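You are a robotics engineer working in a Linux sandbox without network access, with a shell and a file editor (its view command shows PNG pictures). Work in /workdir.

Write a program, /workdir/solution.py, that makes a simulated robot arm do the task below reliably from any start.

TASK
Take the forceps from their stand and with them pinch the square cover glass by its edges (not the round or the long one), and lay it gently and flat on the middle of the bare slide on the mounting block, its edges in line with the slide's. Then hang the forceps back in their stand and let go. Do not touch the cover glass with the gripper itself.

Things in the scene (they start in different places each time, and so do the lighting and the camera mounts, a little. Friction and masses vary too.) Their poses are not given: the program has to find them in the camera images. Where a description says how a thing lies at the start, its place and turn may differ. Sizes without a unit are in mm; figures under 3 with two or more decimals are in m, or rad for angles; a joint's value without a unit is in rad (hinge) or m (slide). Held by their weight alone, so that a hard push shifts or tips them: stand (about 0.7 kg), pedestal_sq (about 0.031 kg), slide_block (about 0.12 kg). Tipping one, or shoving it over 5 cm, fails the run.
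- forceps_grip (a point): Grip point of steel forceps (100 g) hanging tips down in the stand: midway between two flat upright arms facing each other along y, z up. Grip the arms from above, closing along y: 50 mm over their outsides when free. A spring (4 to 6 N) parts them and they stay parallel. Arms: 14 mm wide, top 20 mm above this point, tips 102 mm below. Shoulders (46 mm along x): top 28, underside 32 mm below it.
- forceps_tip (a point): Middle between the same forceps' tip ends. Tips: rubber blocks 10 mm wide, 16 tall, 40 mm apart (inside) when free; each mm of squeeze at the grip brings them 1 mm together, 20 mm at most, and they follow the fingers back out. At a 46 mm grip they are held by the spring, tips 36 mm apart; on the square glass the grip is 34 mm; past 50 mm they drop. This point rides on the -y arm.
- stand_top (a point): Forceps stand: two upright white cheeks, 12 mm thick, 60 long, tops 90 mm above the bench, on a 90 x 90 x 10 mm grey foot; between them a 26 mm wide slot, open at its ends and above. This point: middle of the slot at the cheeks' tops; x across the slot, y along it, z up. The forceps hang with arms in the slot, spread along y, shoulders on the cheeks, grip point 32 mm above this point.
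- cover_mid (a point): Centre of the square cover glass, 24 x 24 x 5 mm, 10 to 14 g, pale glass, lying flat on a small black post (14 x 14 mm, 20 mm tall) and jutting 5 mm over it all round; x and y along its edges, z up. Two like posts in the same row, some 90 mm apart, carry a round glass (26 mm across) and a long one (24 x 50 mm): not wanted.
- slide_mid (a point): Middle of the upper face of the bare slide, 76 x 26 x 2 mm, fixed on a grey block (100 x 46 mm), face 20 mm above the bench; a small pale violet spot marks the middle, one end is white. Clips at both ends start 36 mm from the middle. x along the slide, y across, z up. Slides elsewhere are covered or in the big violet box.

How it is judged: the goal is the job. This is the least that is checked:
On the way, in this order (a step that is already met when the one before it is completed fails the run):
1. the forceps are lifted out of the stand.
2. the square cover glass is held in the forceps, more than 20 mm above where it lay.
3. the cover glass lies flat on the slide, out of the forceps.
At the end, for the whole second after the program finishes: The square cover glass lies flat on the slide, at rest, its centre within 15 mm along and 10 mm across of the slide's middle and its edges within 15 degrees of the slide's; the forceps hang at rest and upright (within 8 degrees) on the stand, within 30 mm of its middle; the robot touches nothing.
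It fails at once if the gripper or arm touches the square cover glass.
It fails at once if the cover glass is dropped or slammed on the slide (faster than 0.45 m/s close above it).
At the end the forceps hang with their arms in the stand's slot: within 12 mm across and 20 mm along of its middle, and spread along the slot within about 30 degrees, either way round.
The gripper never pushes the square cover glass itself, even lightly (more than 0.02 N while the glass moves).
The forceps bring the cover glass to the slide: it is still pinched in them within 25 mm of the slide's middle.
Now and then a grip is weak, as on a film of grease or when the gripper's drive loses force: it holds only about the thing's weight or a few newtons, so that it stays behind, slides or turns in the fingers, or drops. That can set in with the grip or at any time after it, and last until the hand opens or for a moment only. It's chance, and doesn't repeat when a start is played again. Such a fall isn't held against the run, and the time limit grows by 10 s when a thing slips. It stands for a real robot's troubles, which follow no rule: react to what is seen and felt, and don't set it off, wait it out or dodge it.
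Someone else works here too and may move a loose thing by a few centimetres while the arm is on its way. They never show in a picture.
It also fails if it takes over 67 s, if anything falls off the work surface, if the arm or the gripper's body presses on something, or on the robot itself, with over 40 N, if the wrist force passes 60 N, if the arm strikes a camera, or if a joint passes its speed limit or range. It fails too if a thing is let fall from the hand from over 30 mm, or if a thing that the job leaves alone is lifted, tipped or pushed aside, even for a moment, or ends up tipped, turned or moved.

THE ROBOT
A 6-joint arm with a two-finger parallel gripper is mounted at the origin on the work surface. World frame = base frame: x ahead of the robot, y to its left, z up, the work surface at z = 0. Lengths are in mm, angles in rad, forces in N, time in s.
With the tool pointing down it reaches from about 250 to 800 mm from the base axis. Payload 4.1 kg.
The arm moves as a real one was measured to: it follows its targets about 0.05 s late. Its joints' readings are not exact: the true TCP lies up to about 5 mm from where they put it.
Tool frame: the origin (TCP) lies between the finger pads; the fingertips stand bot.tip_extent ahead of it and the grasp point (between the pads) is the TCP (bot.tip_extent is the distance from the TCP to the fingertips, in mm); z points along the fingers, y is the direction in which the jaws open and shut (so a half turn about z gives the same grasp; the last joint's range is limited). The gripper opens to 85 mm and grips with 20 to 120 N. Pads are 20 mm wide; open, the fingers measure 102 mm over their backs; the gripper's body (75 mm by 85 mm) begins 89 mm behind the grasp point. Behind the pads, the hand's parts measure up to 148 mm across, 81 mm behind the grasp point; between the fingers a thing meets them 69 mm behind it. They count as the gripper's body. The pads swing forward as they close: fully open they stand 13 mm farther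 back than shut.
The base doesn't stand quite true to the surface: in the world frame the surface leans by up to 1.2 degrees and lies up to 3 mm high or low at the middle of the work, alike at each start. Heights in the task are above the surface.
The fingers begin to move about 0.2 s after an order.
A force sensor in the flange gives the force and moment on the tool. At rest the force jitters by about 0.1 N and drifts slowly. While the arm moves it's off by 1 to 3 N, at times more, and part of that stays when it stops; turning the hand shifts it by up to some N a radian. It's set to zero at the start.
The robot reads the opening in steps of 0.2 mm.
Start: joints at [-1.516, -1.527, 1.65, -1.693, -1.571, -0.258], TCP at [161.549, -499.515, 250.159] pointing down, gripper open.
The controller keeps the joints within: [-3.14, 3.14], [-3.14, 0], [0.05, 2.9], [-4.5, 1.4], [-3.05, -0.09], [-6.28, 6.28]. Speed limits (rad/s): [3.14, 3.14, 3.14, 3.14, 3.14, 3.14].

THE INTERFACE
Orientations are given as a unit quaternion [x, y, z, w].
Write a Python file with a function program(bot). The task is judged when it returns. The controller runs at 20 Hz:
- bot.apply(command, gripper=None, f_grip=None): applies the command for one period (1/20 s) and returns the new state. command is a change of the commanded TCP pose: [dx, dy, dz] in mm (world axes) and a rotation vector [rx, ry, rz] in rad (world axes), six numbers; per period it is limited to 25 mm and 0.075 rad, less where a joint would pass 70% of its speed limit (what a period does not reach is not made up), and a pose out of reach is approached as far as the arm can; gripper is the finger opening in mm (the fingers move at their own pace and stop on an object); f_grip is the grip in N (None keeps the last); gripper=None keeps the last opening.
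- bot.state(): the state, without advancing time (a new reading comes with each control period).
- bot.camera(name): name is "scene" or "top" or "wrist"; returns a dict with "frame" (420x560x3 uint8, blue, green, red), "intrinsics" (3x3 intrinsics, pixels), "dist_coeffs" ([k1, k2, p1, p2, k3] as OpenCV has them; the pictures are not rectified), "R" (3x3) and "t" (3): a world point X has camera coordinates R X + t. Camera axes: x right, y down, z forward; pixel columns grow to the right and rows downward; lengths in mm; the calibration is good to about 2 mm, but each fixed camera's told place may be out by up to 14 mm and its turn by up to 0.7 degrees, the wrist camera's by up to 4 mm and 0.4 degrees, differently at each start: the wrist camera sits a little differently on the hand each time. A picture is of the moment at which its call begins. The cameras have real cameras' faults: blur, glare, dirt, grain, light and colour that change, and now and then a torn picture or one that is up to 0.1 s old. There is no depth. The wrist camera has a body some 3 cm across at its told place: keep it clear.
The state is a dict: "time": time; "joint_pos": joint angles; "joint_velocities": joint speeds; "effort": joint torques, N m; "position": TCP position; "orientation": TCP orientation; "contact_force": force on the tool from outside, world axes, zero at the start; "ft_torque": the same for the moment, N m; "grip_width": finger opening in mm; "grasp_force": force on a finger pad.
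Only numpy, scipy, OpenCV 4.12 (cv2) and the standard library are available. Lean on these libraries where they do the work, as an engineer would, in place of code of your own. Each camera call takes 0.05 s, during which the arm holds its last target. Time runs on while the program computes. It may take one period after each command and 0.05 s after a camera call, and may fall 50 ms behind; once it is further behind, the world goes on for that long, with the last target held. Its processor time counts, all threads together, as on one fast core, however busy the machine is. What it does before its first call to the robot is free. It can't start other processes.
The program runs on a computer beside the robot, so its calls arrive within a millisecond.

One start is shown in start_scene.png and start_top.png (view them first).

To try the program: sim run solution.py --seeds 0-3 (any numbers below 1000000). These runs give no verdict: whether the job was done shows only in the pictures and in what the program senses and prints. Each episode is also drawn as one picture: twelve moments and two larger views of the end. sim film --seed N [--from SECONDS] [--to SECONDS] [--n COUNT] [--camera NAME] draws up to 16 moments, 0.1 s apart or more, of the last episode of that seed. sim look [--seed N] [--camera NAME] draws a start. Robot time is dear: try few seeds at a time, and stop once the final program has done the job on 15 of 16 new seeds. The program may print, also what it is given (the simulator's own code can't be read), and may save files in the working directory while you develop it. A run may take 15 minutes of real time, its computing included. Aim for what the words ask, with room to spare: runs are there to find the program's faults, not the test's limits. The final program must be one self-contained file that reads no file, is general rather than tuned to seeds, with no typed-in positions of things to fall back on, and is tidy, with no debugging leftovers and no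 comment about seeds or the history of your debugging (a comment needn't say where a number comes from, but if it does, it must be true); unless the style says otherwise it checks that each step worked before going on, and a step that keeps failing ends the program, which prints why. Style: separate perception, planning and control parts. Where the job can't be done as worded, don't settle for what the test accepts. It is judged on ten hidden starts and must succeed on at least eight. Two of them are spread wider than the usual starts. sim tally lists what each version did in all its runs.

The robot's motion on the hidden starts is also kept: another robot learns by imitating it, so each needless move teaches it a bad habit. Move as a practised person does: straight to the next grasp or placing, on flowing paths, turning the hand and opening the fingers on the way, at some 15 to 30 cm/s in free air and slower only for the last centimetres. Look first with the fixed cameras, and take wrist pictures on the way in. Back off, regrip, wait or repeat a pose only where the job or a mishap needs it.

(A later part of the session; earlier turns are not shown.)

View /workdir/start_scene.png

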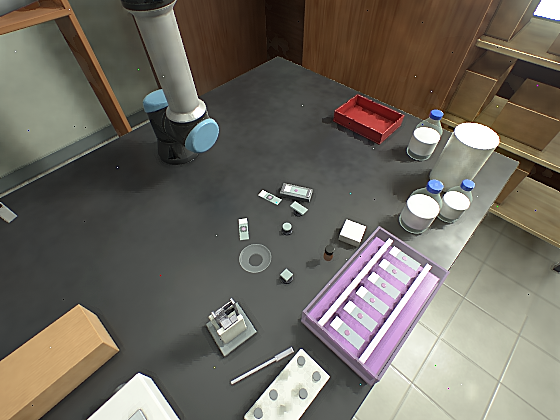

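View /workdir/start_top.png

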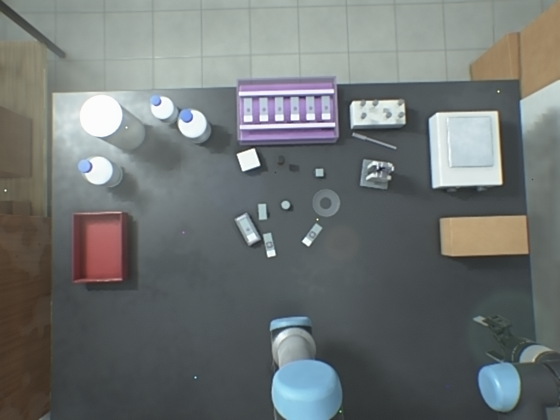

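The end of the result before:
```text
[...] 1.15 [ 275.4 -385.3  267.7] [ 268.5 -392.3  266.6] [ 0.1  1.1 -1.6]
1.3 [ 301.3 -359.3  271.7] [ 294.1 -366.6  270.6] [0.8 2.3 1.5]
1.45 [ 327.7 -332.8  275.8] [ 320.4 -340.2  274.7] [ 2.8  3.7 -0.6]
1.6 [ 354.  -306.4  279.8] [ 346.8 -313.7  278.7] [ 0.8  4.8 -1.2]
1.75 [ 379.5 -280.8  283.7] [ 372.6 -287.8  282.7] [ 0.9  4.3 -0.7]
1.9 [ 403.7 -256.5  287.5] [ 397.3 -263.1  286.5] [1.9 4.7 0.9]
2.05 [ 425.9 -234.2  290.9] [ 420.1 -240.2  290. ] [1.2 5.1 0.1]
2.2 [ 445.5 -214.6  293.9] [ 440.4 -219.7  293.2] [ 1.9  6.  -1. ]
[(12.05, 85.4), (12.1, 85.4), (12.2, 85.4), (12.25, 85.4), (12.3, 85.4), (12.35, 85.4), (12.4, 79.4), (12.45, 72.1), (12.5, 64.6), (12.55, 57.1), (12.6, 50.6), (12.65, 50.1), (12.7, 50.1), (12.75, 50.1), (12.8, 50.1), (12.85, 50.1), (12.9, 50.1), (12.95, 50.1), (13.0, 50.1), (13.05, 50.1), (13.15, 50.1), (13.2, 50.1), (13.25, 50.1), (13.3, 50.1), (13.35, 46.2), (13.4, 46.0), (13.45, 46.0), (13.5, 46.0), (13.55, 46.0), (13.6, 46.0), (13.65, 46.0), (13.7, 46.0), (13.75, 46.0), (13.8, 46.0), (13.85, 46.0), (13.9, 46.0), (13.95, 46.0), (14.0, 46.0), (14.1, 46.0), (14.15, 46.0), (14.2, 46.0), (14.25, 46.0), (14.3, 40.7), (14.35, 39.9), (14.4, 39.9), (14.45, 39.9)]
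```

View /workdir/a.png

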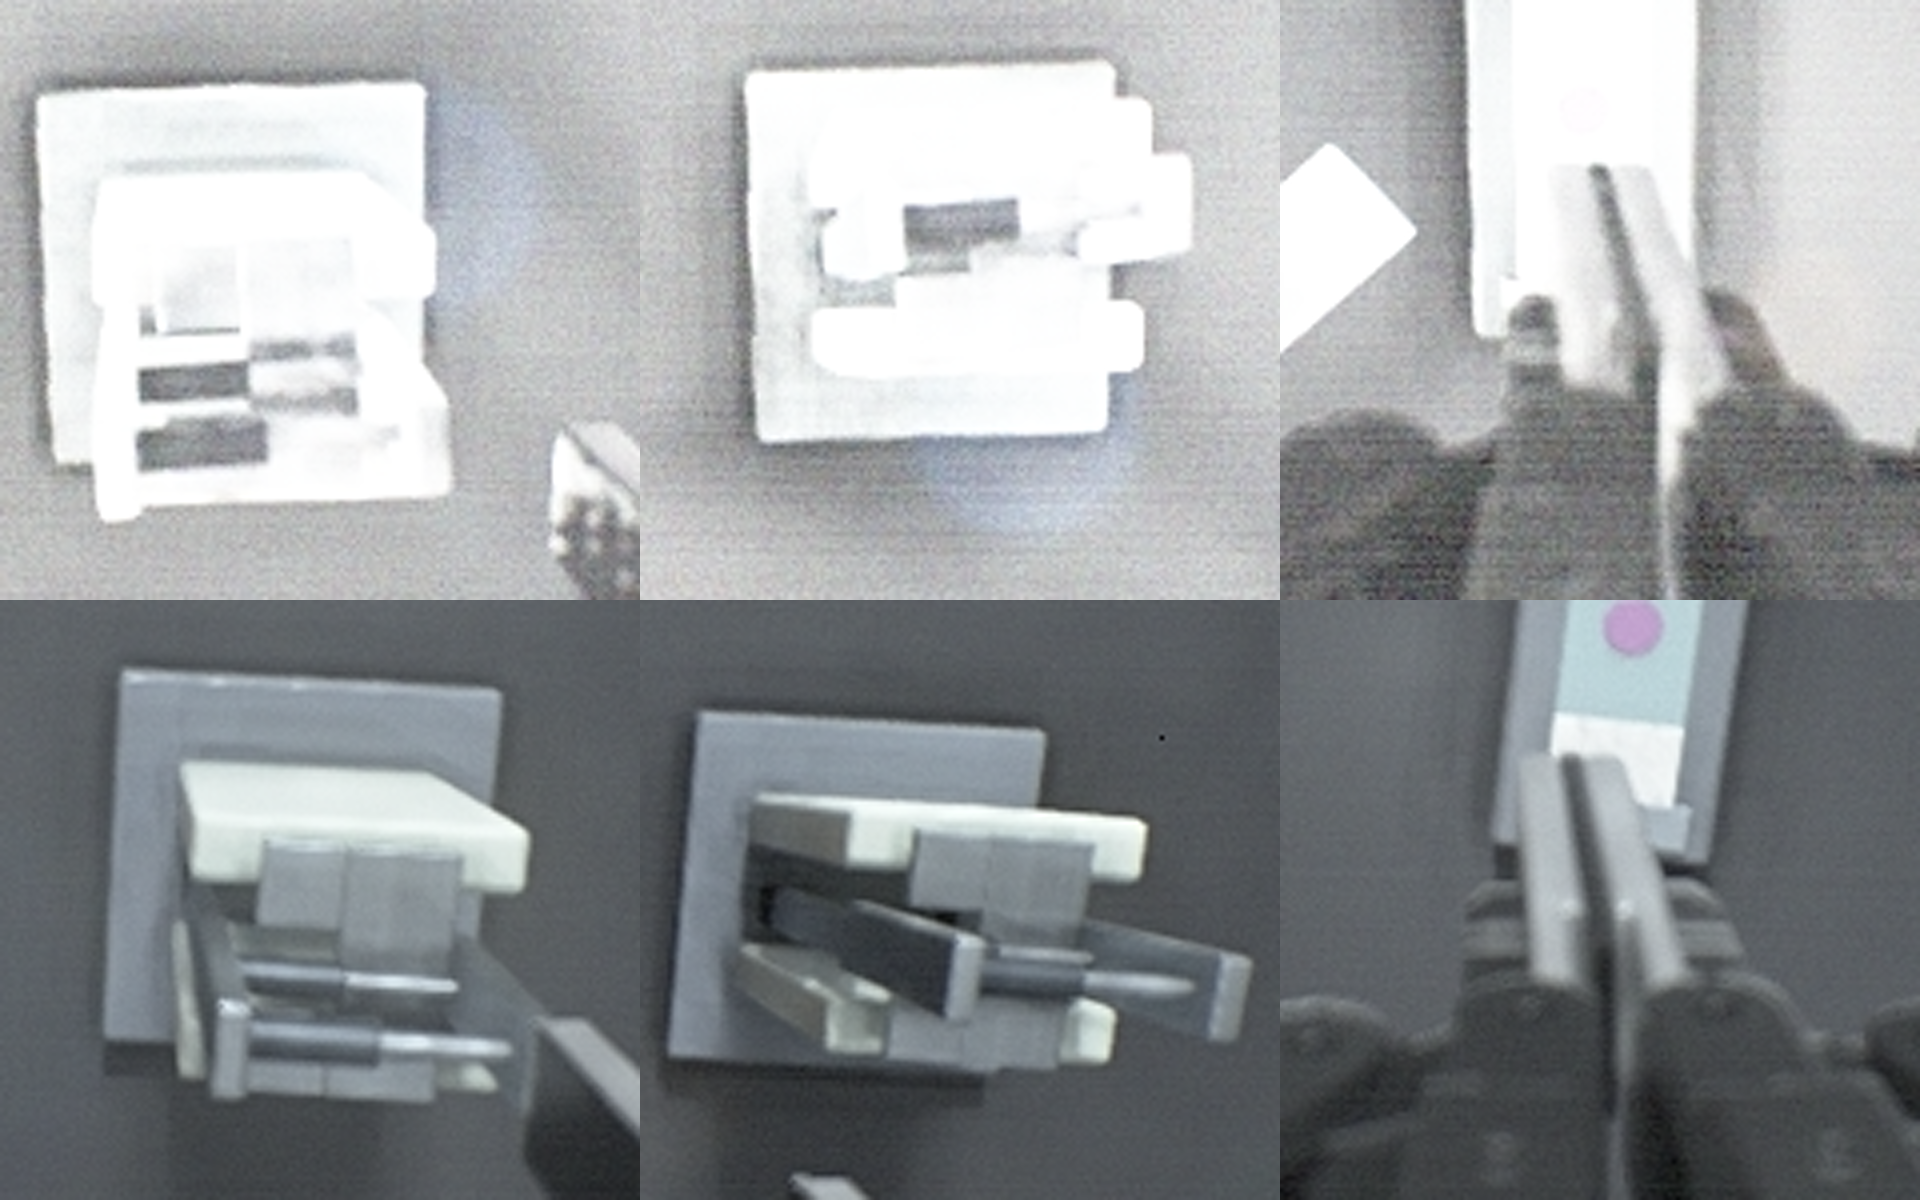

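```bash
cd /workdir; cat > per.py <<'E'
import itertools
import cv2
import numpy as np
from scipy.spatial.transform import Rotation
cv2.setNumThreads(1)

def frame(position=(0, 0, 0), rotvec=(0, 0, 0)):
    T = np.eye(4)
    T[:3, :3] = Rotation.from_rotvec(rotvec).as_matrix()
    T[:3, 3] = position
    return T
def flat(pose, z=0.0):
    return frame((pose[0], pose[1], z), (0, 0, pose[2]))
def carry(T, points):
    return points @ T[:3, :3].T + T[:3, 3]
inv=np.linalg.inv
BENCH = frame((0, 0, 13.46), (0.00045, 0.01927, 0))
def tool_of(state):
    return inv(BENCH) @ frame(state['position'], Rotation.from_quat(state['orientation']).as_rotvec())

class View:
    def __init__(self, shot):
        self.K = np.asarray(shot["intrinsics"], float); self.dist = np.asarray(shot["dist_coeffs"], float)
        T = np.eye(4); T[:3, :3], T[:3, 3] = shot["R"], shot["t"]
        self.T = T @ BENCH
        self.bgr=shot['frame']
        self.grey = cv2.cvtColor(shot["frame"], cv2.COLOR_BGR2GRAY).astype(np.float32)
    @property
    def eye(self): return inv(self.T)[:3,3]
    def project(self, points):
        c = carry(self.T, points)
        x, y = c[..., 0] / c[..., 2], c[..., 1] / c[..., 2]
        k1, k2, p1, p2, k3 = self.dist
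        r2 = np.minimum(x * x + y * y, 1.5)
        k = 1 + r2 * (k1 + r2 * (k2 + r2 * k3))
        u = x * k + 2 * p1 * x * y + p2 * (r2 + 2 * x * x)
        v = y * k + 2 * p2 * x * y + p1 * (r2 + 2 * y * y)
        return np.stack([self.K[0, 0] * u + self.K[0, 2], self.K[1, 1] * v + self.K[1, 2]], -1)
def box(x,y,z): return np.array([x,y,z],float).T
def draw(im,view,T,boxes,col=(0,0,255),s=1,o=(0,0)):
    for b in boxes:
        C=np.array(list(itertools.product(*b.T)));u=((view.project(carry(T,C))-o+.5)*s-.5)
        for i in range(8):
            for m in (1,2,4):
                if not i&m: cv2.line(im,tuple((u[i]*16).astype(int)),tuple((u[i|m]*16).astype(int)),col,1,cv2.LINE_AA,4)
E
cat > v3.py <<'E'
from per import *
import pickle,glob
D=[pickle.load(open(f,'rb')) for f in sorted(glob.glob('d/cap_*.pkl'))]
ims=[]
for d in D[:12]:
    v=View(d['wrist']);o=(165,225);s=3.7
    im=cv2.resize(v.bgr[225:355,165:425+0],None,fx=s,fy=s,interpolation=cv2.INTER_CUBIC)
    draw(im,v,tool_of(d['state']),[box((-11,11),(42.7,50),(-31.5,6)),box((-11,11),(-50,-42.7),(-31.5,6))],s=s,o=o)
    ims.append(im)
cv2.imwrite('a.png',np.vstack([np.hstack(ims[i:i+2]) for i in range(0,8,2)]))
E
python3 v3.py
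```

View /workdir/a.png

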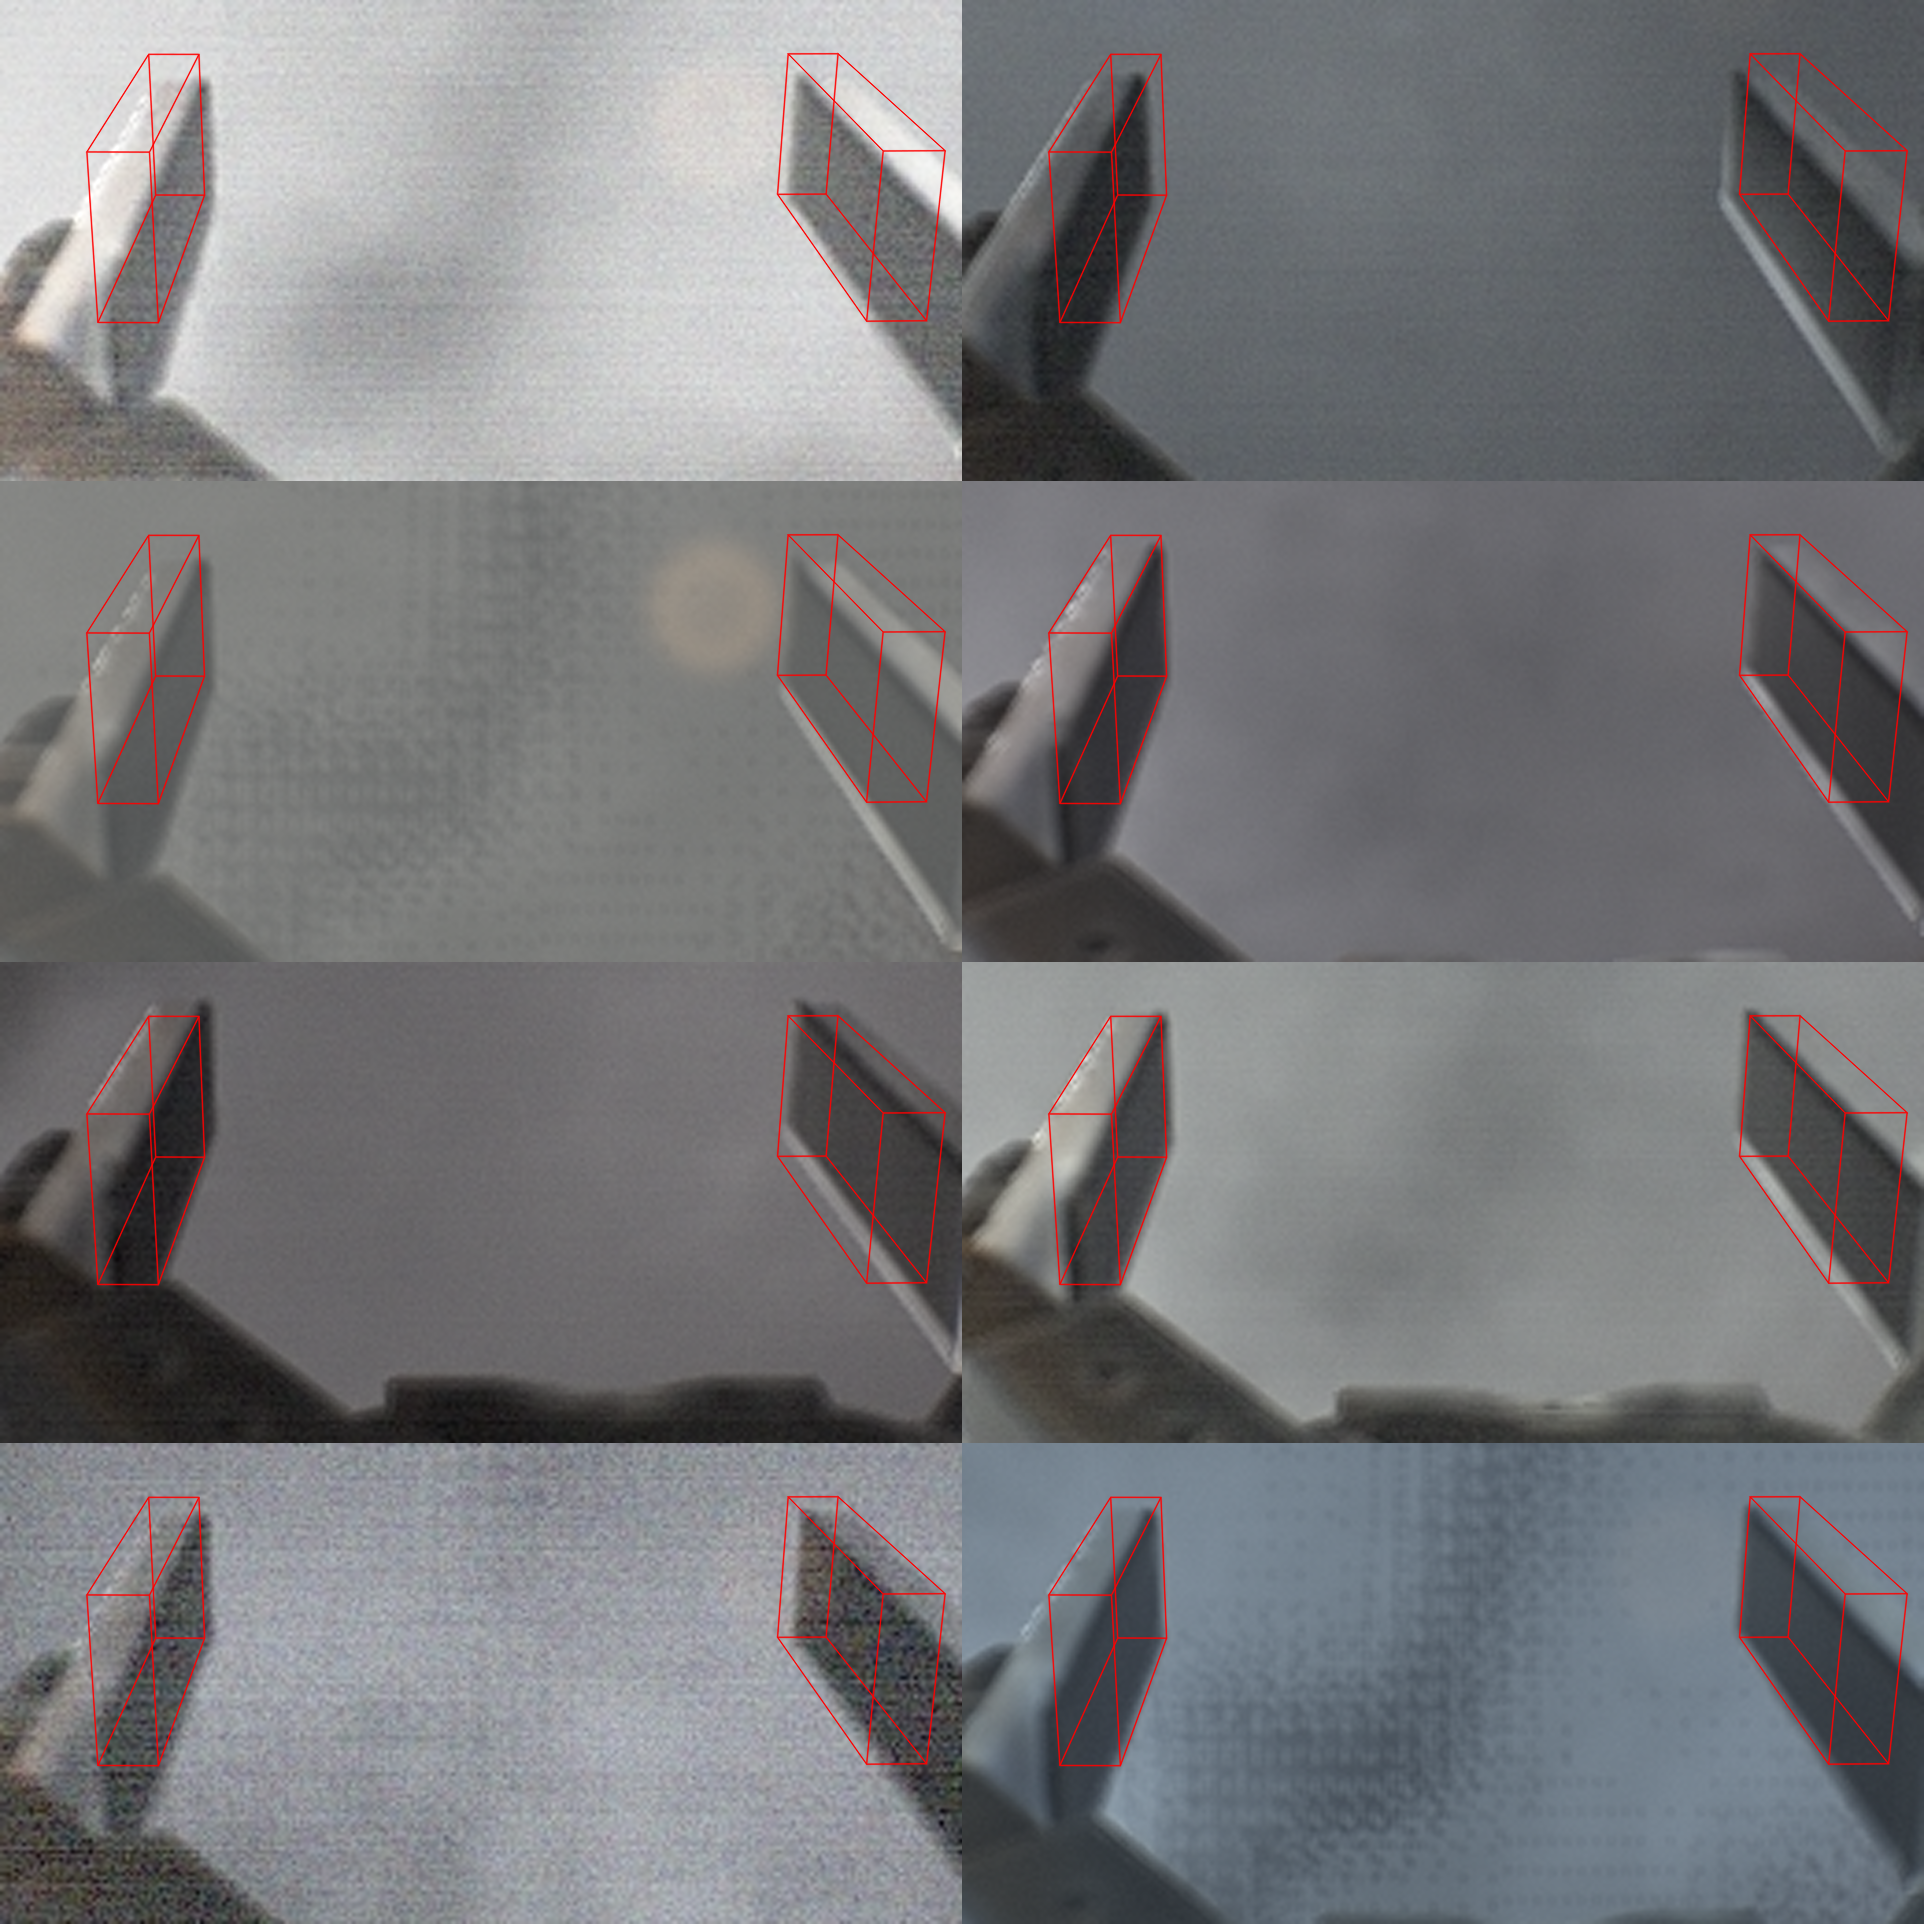

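```bash
cd /workdir; cat >> per.py <<'E'

def sample(image, pixels):
    p = pixels.astype(np.float32)
    return cv2.remap(image, p[..., 0], p[..., 1], cv2.INTER_LINEAR, borderMode=cv2.BORDER_CONSTANT)

def gradients(view):
    if not hasattr(view,'_g'):
        g = cv2.GaussianBlur(cv2.medianBlur(view.grey, 3), (0, 0), 0.9)
        g = np.dstack([cv2.Sobel(g, cv2.CV_32F, 1, 0, scale=1/8), cv2.Sobel(g, cv2.CV_32F, 0, 1, scale=1/8)])
        size = cv2.magnitude(g[..., 0], g[..., 1])
        floor = max(3.5 * float(np.median(size[::5, ::5])), 1.5)
        peak = cv2.dilate(size, np.ones((5, 5), np.uint8))
        view._g = g / np.hypot(peak, floor)[..., None]
    return view._g

class Edges:
    """points, tangent, polarity (direction towards the brighter side, or zero)"""
    def __init__(self, segments, spacing=2.5):
        rows = []
        for a, b, bright in segments:
            a, b = np.array(a, float), np.array(b, float)
            n = max(2, int(np.linalg.norm(b - a) / spacing))
            for u in (np.arange(n) + 1) / (n + 1):
                rows.append([a + (b - a) * u, (b - a) / np.linalg.norm(b - a), bright])
        self.points, self.along, self.bright = np.array(rows, float).transpose(1, 0, 2)

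def outline(b, sign=0):
    (x0,y0,_),(x1,y1,z)=b
    return [((x0,y0,z),(x1,y0,z),(0,sign,0)),((x0,y1,z),(x1,y1,z),(0,-sign,0)),((x0,y0,z),(x0,y1,z),(sign,0,0)),((x1,y0,z),(x1,y1,z),(-sign,0,0))]
def uprights(b):
    return [((x,y,b[0,2]),(x,y,b[1,2]),(0,0,0)) for x in b[:,0] for y in b[:,1]]

def hidden(eye, points, boxes):
    ray = (eye - points)[:, None, None, :]
    t = (np.asarray(boxes)[None] - points[:, None, None, :]) / np.where(np.abs(ray) < 1e-6, 1e-6, ray)
    enter, leave = t.min(2).max(2), t.max(2).min(2)
    return ((leave > np.maximum(enter, 0) + 2e-3) & (enter < 1)).any(1)

def fit_edges(view, T, edges, freedom, reach, solids=(), levels=3, mask=None):
    """freedom: indices in (x,y,z,rx,ry,rz) in the model's own frame"""
    reach=np.array(reach,float)
    keep = np.ones(len(edges.points), bool)
    if len(solids): keep = ~hidden(carry(inv(T), view.eye), edges.points, solids)
    if mask is not None: keep &= ~mask(carry(T,edges.points))
    P, A, B = edges.points[keep], edges.along[keep], edges.bright[keep]
    if len(P)<8: return T,0,0
    G=gradients(view)
    for level in range(levels):
        u = view.project(carry(T, P))
        tangent = view.project(carry(T, P + A)) - u
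        length=np.linalg.norm(tangent, axis=1)
        normal = tangent[:, ::-1] * (1, -1) / length[:,None]
        weight=length/length.sum()
        sign = np.sign(((view.project(carry(T, P + B)) - u) * normal).sum(1).round(6))
        steps = np.eye(6)[list(freedom)] * reach[:, None]
        J = np.array([((view.project(carry(T @ frame(s[:3], s[3:]), P)) - u) * normal).sum(1) for s in steps])
        n=11 if level==0 else 7
        grid = np.array(list(itertools.product(np.linspace(-1, 1, n), repeat=len(steps))))
        span=np.abs(J).sum(0).max()
        offsets=np.linspace(-span,span,101)
        profile = (sample(G, u[:, None] + offsets[:, None] * normal[:, None]) * normal[:, None]).sum(2)
        profile = np.where(sign[:, None] == 0, np.abs(profile), profile * sign[:, None])
        index=np.rint((grid @ J / span + 1) * 50).astype(int)
        score = profile[np.arange(len(P)), index] @ weight
        best = grid[score.argmax()] @ steps
        T = T @ frame(best[:3], best[3:])
        reach=reach*0.3
    return T, score.max(), keep.mean()

def rect_scores(view, centre, half, step, z, size, yaws):
    """yield score maps"""
    n=int(half/step)
    axis=np.arange(-n,n+1)*step
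    X,Y=np.meshgrid(axis,axis)
    P=np.dstack([X+centre[0],Y+centre[1],np.full_like(X,z)])
    u=view.project(P)
    g=sample(gradients(view),u)
    du=[np.gradient(u,axis=1),np.gradient(u,axis=0)]
    w=np.dstack([(g*d).sum(2) for d in du]).astype(np.float32)
    w*=(np.linalg.norm(g,axis=2)/(np.linalg.norm(w,axis=2)+1e-6))[...,None]
    a,b=size[0]/2/step,size[1]/2/step
    for yaw in yaws:
        c,s=np.cos(yaw),np.sin(yaw)
        M=np.array([[c,-s,n-c*n+s*n],[s,c,n-s*n-c*n]])
        r=cv2.warpAffine(w,M,X.shape,flags=cv2.INTER_LINEAR|cv2.WARP_INVERSE_MAP)
        gx,gy=c*r[...,0]+s*r[...,1],c*r[...,1]-s*r[...,0]
        mag=np.hypot(gx,gy)+1e-6
        ex=cv2.blur(np.float32(gx**3/mag**2),(1,int(b*.9)*2+1));ey=cv2.blur(np.float32(gy**3/mag**2),(int(a*.9)*2+1,1))
        sh=lambda e,dx,dy:cv2.warpAffine(e,np.array([[1.,0,-dx],[0,1,-dy]]),X.shape)
        sides=[sh(ex,-a,0),-sh(ex,a,0),sh(ey,0,-b),-sh(ey,0,b)]
        sc=0.75*sum(sides)/4+0.25*np.minimum.reduce(sides)
        yield cv2.warpAffine(sc,M,X.shape)
def find_rects(view, centre, half, step, z, size, yaws, count=1):
    S=np.array(list(rect_scores(view,centre,half,step,z,size,yaws)))
    best=S.max(0);n=len(best)//2;out=[]
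    for _ in range(count):
        _,v,_,(j,i)=cv2.minMaxLoc(best)
        out.append((np.array([centre[0]+(j-n)*step,centre[1]+(i-n)*step,yaws[S[:,i,j].argmax()]]),v))
        cv2.circle(best,(j,i),int(30/step),-1,-1)
    return out
PADS=Edges([s for k in (1,-1) for s in [((11,k*42.7,6),(11,k*42.7,-31),(1,0,0)),((-11,k*42.7,6),(-11,k*42.7,-31),(-1,0,0)),((-11,k*42.7,6),(11,k*42.7,6),(0,0,1))]],1.0)
E
cat > v3.py <<'E'
from per import *
import pickle,glob,time
np.set_printoptions(precision=2,suppress=True,linewidth=200)
D=[pickle.load(open(f,'rb')) for f in sorted(glob.glob('d/cap_*.pkl'))]
for d in D:
    v=View(d['wrist']);T=tool_of(d['state']);t=time.time();F,s,_=fit_edges(v,T,PADS,(0,1,2),(6,6,6));print((inv(T)@F)[:3,3],s,time.time()-t)
for k in (0,1):
  for tag,st,c in pickle.load(open('d/ex_%d.pkl'%k,'rb'))[0][:10]:
    v=View(c);T=tool_of(st);F,s,_=fit_edges(v,T,PADS,(0,1,2),(6,6,6));print(k,(inv(T)@F)[:3,3],s)
for d in D:
  for n in ('top','scene'):
    v=View(d[n]);t=time.time();print(n)
    for name,z,size,st,yaws in (('glass',25,(24,24),2.5,np.radians(np.arange(-45,45,15))),('block',18,(100,46),3,np.radians(np.arange(-90,90,6))),('stand',10,(90,90),3,np.radians(np.arange(-45,45,6)))):
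        print('  ',name,*['%s %.2f'%((p*(1,1,57.3)).round().astype(int),s) for p,s in find_rects(v,(500,0),520,st,z,size,yaws,4)],round(time.time()-t,2))
E
python3 v3.py
```

```text
[-1.56  1.44 -0.36] 0.7618516999882641 0.021597623825073242
[-0.  -1.8 -1.8] 0.701760361366871 0.012973546981811523
[-1.56  1.2   0.6 ] 0.7370064256317912 0.011421680450439453
[ 1.62  0.78 -2.4 ] 0.6808269812179145 0.01116800308227539
[4.2  1.62 0.84] 0.7493544721989459 0.011358976364135742
[2.4  0.6  3.18] 0.7088574946458877 0.011411905288696289
[ 0.6   1.38 -2.46] 0.7721281410191676 0.01153564453125
[ 0.18 -0.6  -0.42] 0.8281444731140188 0.011767148971557617
[ 1.44  2.4  -2.22] 0.7312278255548063 0.012557506561279297
[-0.36 -0.78 -0.36] 0.7920860994504457 0.012610197067260742
[-1.2  -1.98  2.58] 0.763504833914196 0.012403488159179688
[-1.44  1.98 -0.18] 0.7248935030835335 0.010622739791870117
[ 2.4   0.42 -3.96] 0.7561976951879453 0.011224508285522461
[ 1.38  2.82 -2.16] 0.7473291276969289 0.011453628540039062
0 [-0.18  1.8  -2.4 ] 0.6232642782887174
0 [-0.18  1.8  -2.76] 0.5541509443227813
0 [-0.18  1.62 -2.22] 0.5345124446826819
0 [-0.18  1.62 -5.34] 0.4680320981320661
0 [-2.82  1.38 -1.44] 0.6661487934271961
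0 [-0.6   1.8  -2.04] 0.60388363795103
0 [-0.42  1.8  -1.86] 0.614716401571251
0 [-0.18  1.8  -2.76] 0.5179112678965796
0 [-1.8   1.2  -3.18] 0.7418231901636017
0 [-1.62  1.2  -4.44] 0.6889386799580192
1 [-1.98 -2.4   0.42] 0.789520273126239
1 [-1.8  -2.4   0.36] 0.7939649584524531
1 [-1.8  -2.4  -0.18] 0.7897411447109872
1 [-1.8  -2.4  -1.56] 0.7750323300083701
1 [-1.98 -2.4  -0.36] 0.7456656778876273
1 [-1.8 -2.4 -0. ] 0.8170132242284949
1 [-1.62 -2.58 -0.18] 0.7743885235336706
1 [-1.62 -2.4  -0.6 ] 0.8258514339884524
1 [-1.8  -2.58 -0.  ] 0.8122031294553446
1 [-1.62 -2.4  -1.56] 0.7773122335605562
top
   glass [602 -58   0] 0.72 [495 -28   0] 0.60 [442 -70 -30] 0.50 [380  58  30] 0.50 0.21
   block [ 485 -114   12] 0.64 [884 141   0] 0.46 [ 881 -144    0] 0.46 [455 300  66] 0.41 0.86
   stand [437 312 -27] 0.56 [ 686 -135  -21] 0.44 [ 848 -267    3] 0.43 [ 848 -354   -3] 0.41 1.18
scene
   glass [585 -55   0] 0.66 [478 -25 -30] 0.56 [435 -78 -30] 0.47 [408  80 -45] 0.43 0.21
   block [ 467 -117   12] 0.64 [404 357 -60] 0.37 [ 854 -123    0] 0.35 [ 803 -261  -90] 0.32 0.83
   stand [791 375   3] 0.41 [413 318 -27] 0.36 [842 138   3] 0.35 [842  84  -3] 0.35 1.15
top
   glass [620 145   0] 0.67 [600  32  15] 0.58 [360  90 -45] 0.55 [428 -30  30] 0.53 0.2
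   block [428 384  -6] 0.66 [ 863 -123    0] 0.44 [836 156   0] 0.43 [ 821 -348    0] 0.39 0.82
   stand [ 485 -177   21] 0.65 [ 830 -240   -3] 0.45 [ 647 -102  -27] 0.43 [815 336  -9] 0.42 1.13
scene
   glass [635 125   0] 0.74 [618  12   0] 0.57 [390  55  30] 0.52 [428  85 -45] 0.52 0.19
   block [449 360  -6] 0.69 [ 863 -120    0] 0.43 [923 -93 -90] 0.40 [806 -93 -90] 0.34 0.79
   stand [800 369   3] 0.50 [ 503 -198   21] 0.43 [830 135   3] 0.34 [830  81   3] 0.33 1.1
top
   glass [685 172  30] 0.63 [625  10   0] 0.61 [ 435 -110   30] 0.52 [390  65  15] 0.52 0.22
   block [ 422 -177  -30] 0.70 [890 144   0] 0.48 [ 890 -144    0] 0.44 [ 848 -375    0] 0.37 0.86
   stand [506 165 -21] 0.72 [ 692 -105  -39] 0.44 [ 857 -357    3] 0.43 [ 854 -267   -3] 0.42 1.18
scene
   glass [665 178  30] 0.62 [608  15 -45] 0.57 [ 435 -112   30] 0.52 [390  60  15] 0.48 0.2
   block [ 410 -168  -30] 0.64 [ 827 -114    0] 0.46 [ 896 -114    0] 0.37 [ 782 -114    0] 0.35 0.83
   stand [488 171 -21] 0.51 [788 378 -45] 0.40 [ 425 -150  -39] 0.33 [560 276 -45] 0.32 1.15
top
   glass [582 -28   0] 0.66 [638 -92   0] 0.59 [ 415 -120  -45] 0.46 [375  78  15] 0.46 0.21
   block [419 303 -24] 0.66 [875 132   0] 0.48 [ 875 -153    0] 0.44 [ 491 -354  -84] 0.38 0.84
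   stand [ 467 -351    3] 0.50 [ 845 -366    3] 0.43 [ 563 -222  -39] 0.43 [ 842 -270    3] 0.43 1.16
scene
   glass [585 -20   0] 0.72 [638 -85   0] 0.60 [ 430 -120  -45] 0.55 [400 -88 -45] 0.51 0.19
   block [422 303 -24] 0.54 [ 833 -120    0] 0.45 [ 812 -258  -90] 0.35 [692 435  36] 0.34 0.8
   stand [ 470 -339    3] 0.51 [791 363   3] 0.44 [ 440 -342    3] 0.35 [434 336 -27] 0.33 1.09
top
   glass [ 422 -182    0] 0.68 [590  28 -45] 0.57 [410  35  15] 0.54 [390 -35 -45] 0.52 0.19
   block [449 258 -30] 0.67 [872 135   0] 0.58 [842 138   0] 0.49 [ 869 -144    0] 0.46 0.78
   stand [ 374 -288   -9] 0.46 [ 836 -354   -3] 0.46 [ 650 -108  -27] 0.40 [824 315  -9] 0.38 1.08
scene
   glass [ 428 -190    0] 0.67 [590  22   0] 0.59 [405 -52 -45] 0.55 [442 -85 -30] 0.54 0.21
   block [449 249 -30] 0.58 [ 833 -123    0] 0.47 [803 -96 -90] 0.38 [920 -96 -90] 0.37 0.87
   stand [794 363   9] 0.50 [ 380 -297   -9] 0.50 [ 830 -255   -3] 0.29 [ 650 -108   15] 0.27 1.2
top
   glass [ 555 -118  -45] 0.66 [552  65  30] 0.61 [415  32   0] 0.54 [465 -88 -45] 0.51 0.2
   block [ 518 -180  -24] 0.57 [863 141   0] 0.52 [ 860 -141    0] 0.48 [ 809 -261  -90] 0.42 0.82
   stand [602 141 -21] 0.60 [ 653 -162  -21] 0.41 [821 318   9] 0.40 [ 827 -258    3] 0.39 1.13
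scene
   glass [ 555 -120  -45] 0.64 [550  68 -45] 0.58 [478 -98 -45] 0.58 [442 -62 -45] 0.49 0.18
   block [ 518 -183  -24] 0.57 [746 471   0] 0.40 [ 824 -120    0] 0.39 [ 803 -258  -90] 0.34 0.77
   stand [602 147 -21] 0.44 [782 372   3] 0.40 [ 653 -162  -27] 0.32 [ 821 -252    3] 0.32 1.08
top
   glass [412 140   0] 0.69 [625  12   0] 0.62 [462 -92 -45] 0.55 [460 108 -45] 0.54 0.22
   block [ 545 -261  -12] 0.73 [869 138   0] 0.51 [ 872 -147    0] 0.45 [803 300 -12] 0.40 0.86
   stand [446 294  -9] 0.44 [ 839 -357   -3] 0.44 [650 -96 -21] 0.41 [812 315 -33] 0.39 1.19
scene
   glass [480 -95 -45] 0.58 [630  22 -45] 0.57 [450 -58 -45] 0.50 [ 520 -248    0] 0.45 0.21
   block [ 551 -252  -12] 0.58 [ 836 -114    0] 0.41 [776 -90 -90] 0.36 [ 815 -255  -90] 0.34 0.84
   stand [794 378   3] 0.51 [800 327   9] 0.30 [650 -84  15] 0.28 [848 144  -3] 0.28 1.16
top
   glass [645 -35  30] 0.66 [570 -82   0] 0.59 [442 -78  30] 0.51 [380  80  30] 0.50 0.22
   block [416 255  24] 0.57 [872 141   0] 0.50 [ 875 -144    0] 0.46 [ 839 -372    0] 0.41 0.89
   stand [ 392 -207  -15] 0.60 [ 677 -138  -39] 0.45 [ 842 -354   -3] 0.43 [ 842 -258    3] 0.41 1.22
scene
   glass [638 -28  30] 0.69 [562 -75   0] 0.63 [448 -78  30] 0.59 [388  80  30] 0.56 0.22
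   block [ 827 -114    0] 0.45 [635 333 -90] 0.43 [413 270  24] 0.42 [707 231  42] 0.39 0.86
   stand [ 386 -195  -15] 0.55 [791 378   3] 0.49 [662 330  -9] 0.34 [632 342  -9] 0.32 1.19
top
   glass [665  58   0] 0.65 [552  82 -30] 0.58 [472 -72 -45] 0.41 [440 -35 -45] 0.40 0.23
   block [497 288  30] 0.69 [ 848 -369    0] 0.37 [ 848 -228    0] 0.34 [887 405   0] 0.33 0.88
   stand [ 566 -258   15] 0.54 [ 854 -351    3] 0.46 [686 -87  -9] 0.43 [ 854 -252    3] 0.42 1.24
scene
   glass [642  60   0] 0.69 [530  82 -45] 0.57 [465 -80 -45] 0.54 [432 -45 -45] 0.53 0.21
   block [470 291  30] 0.71 [764 -90 -90] 0.41 [ 824 -114    0] 0.40 [ 803 -252  -90] 0.38 0.83
   stand [785 381   3] 0.47 [839 144  -3] 0.36 [ 548 -258   15] 0.35 [839  90   3] 0.31 1.17
top
   glass [540  15   0] 0.73 [568 122   0] 0.63 [422 -98  15] 0.55 [432  50  30] 0.54 0.23
   block [ 485 -237   -6] 0.68 [875 132   0] 0.52 [ 875 -153    0] 0.48 [803 297 -90] 0.38 0.89
   stand [482 240  15] 0.58 [ 842 -363   -3] 0.46 [ 842 -279    3] 0.45 [ 674 -135   -3] 0.44 1.23
scene
   glass [555  12   0] 0.69 [585 118  30] 0.59 [575 345   0] 0.44 [505  58  30] 0.43 0.2
   block [ 503 -234  -12] 0.61 [ 845 -126    0] 0.41 [ 785 -102  -90] 0.35 [ 914 -129    0] 0.32 0.82
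   stand [806 354   3] 0.47 [500 231  15] 0.45 [584 405  21] 0.31 [620 354 -45] 0.29 1.14
top
   glass [610  -8 -45] 0.66 [570 -95   0] 0.58 [412  55  15] 0.47 [462 -60 -45] 0.46 0.22
   block [ 572 -165   24] 0.70 [869 141   0] 0.50 [ 869 -141    0] 0.47 [ 779 -117  -90] 0.36 0.88
   stand [542 243 -21] 0.57 [ 683 -108    3] 0.45 [ 833 -351   -3] 0.44 [ 833 -261   -3] 0.43 1.22
scene
   glass [615   2 -45] 0.65 [575 -85   0] 0.58 [478 -62  30] 0.55 [448 -25 -45] 0.49 0.21
   block [ 581 -159   24] 0.65 [ 863 -111    0] 0.41 [680 345 -72] 0.34 [776 -84 -90] 0.33 0.84
   stand [803 384   9] 0.47 [545 252 -21] 0.41 [851  93  -3] 0.34 [851  39  -3] 0.34 1.16
top
   glass [468 -18   0] 0.68 [492 -80   0] 0.58 [402  65 -45] 0.54 [438  95 -45] 0.53 0.22
   block [ 416 -249  -24] 0.60 [857 141   0] 0.52 [ 857 -141    0] 0.45 [467 285  60] 0.38 0.88
   stand [449 297 -27] 0.48 [809 321  33] 0.41 [ 647 -144   -9] 0.38 [ 827 -351   -3] 0.37 1.21
scene
   glass [475 -28   0] 0.70 [ 418 -140   30] 0.58 [502 -88   0] 0.58 [422  45 -45] 0.58 0.21
   block [ 422 -258  -24] 0.57 [ 824 -129    0] 0.44 [ 803 -267  -90] 0.35 [ 779 -132    0] 0.34 0.84
   stand [785 354   3] 0.47 [452 282 -21] 0.43 [860 459   3] 0.33 [ 407 -276  -27] 0.32 1.18
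top
   glass [478 115  30] 0.65 [605  90   0] 0.58 [438 -72 -45] 0.57 [395  75 -45] 0.56 0.2
   block [503 399 -24] 0.65 [848 147   0] 0.56 [ 872 -135    0] 0.46 [878 144   0] 0.44 0.86
   stand [ 518 -216  -15] 0.65 [ 839 -342   -3] 0.42 [683 -78  -3] 0.42 [842 120  -3] 0.40 1.18
scene
   glass [485  98  30] 0.62 [ 495 -130  -45] 0.58 [612  72   0] 0.55 [418  48  30] 0.51 0.21
   block [515 375 -24] 0.57 [ 836 -126    0] 0.48 [806 -99 -90] 0.40 [920 -99 -90] 0.36 0.82
   stand [800 354   9] 0.52 [ 527 -228  -15] 0.45 [518 411 -15] 0.40 [551 462 -33] 0.30 1.12
top
   glass [542 128   0] 0.66 [582  82 -45] 0.58 [378  68  30] 0.56 [502 258 -30] 0.54 0.22
   block [530 240 -36] 0.62 [863 147   0] 0.56 [ 887 -135    0] 0.48 [560 -84  78] 0.43 0.88
   stand [584 -90 -15] 0.73 [839 330  -3] 0.47 [ 857 -345   -3] 0.42 [ 698 -117    9] 0.41 1.21
scene
   glass [528 118   0] 0.64 [568  72   0] 0.60 [440 -65 -30] 0.57 [380  48  30] 0.54 0.21
   block [515 231 -36] 0.61 [ 827 -120    0] 0.47 [767 -93 -90] 0.41 [ 806 -258  -90] 0.40 0.84
   stand [791 366   9] 0.49 [569 -96 -15] 0.44 [896 252  -3] 0.35 [497 216 -33] 0.31 1.16
```

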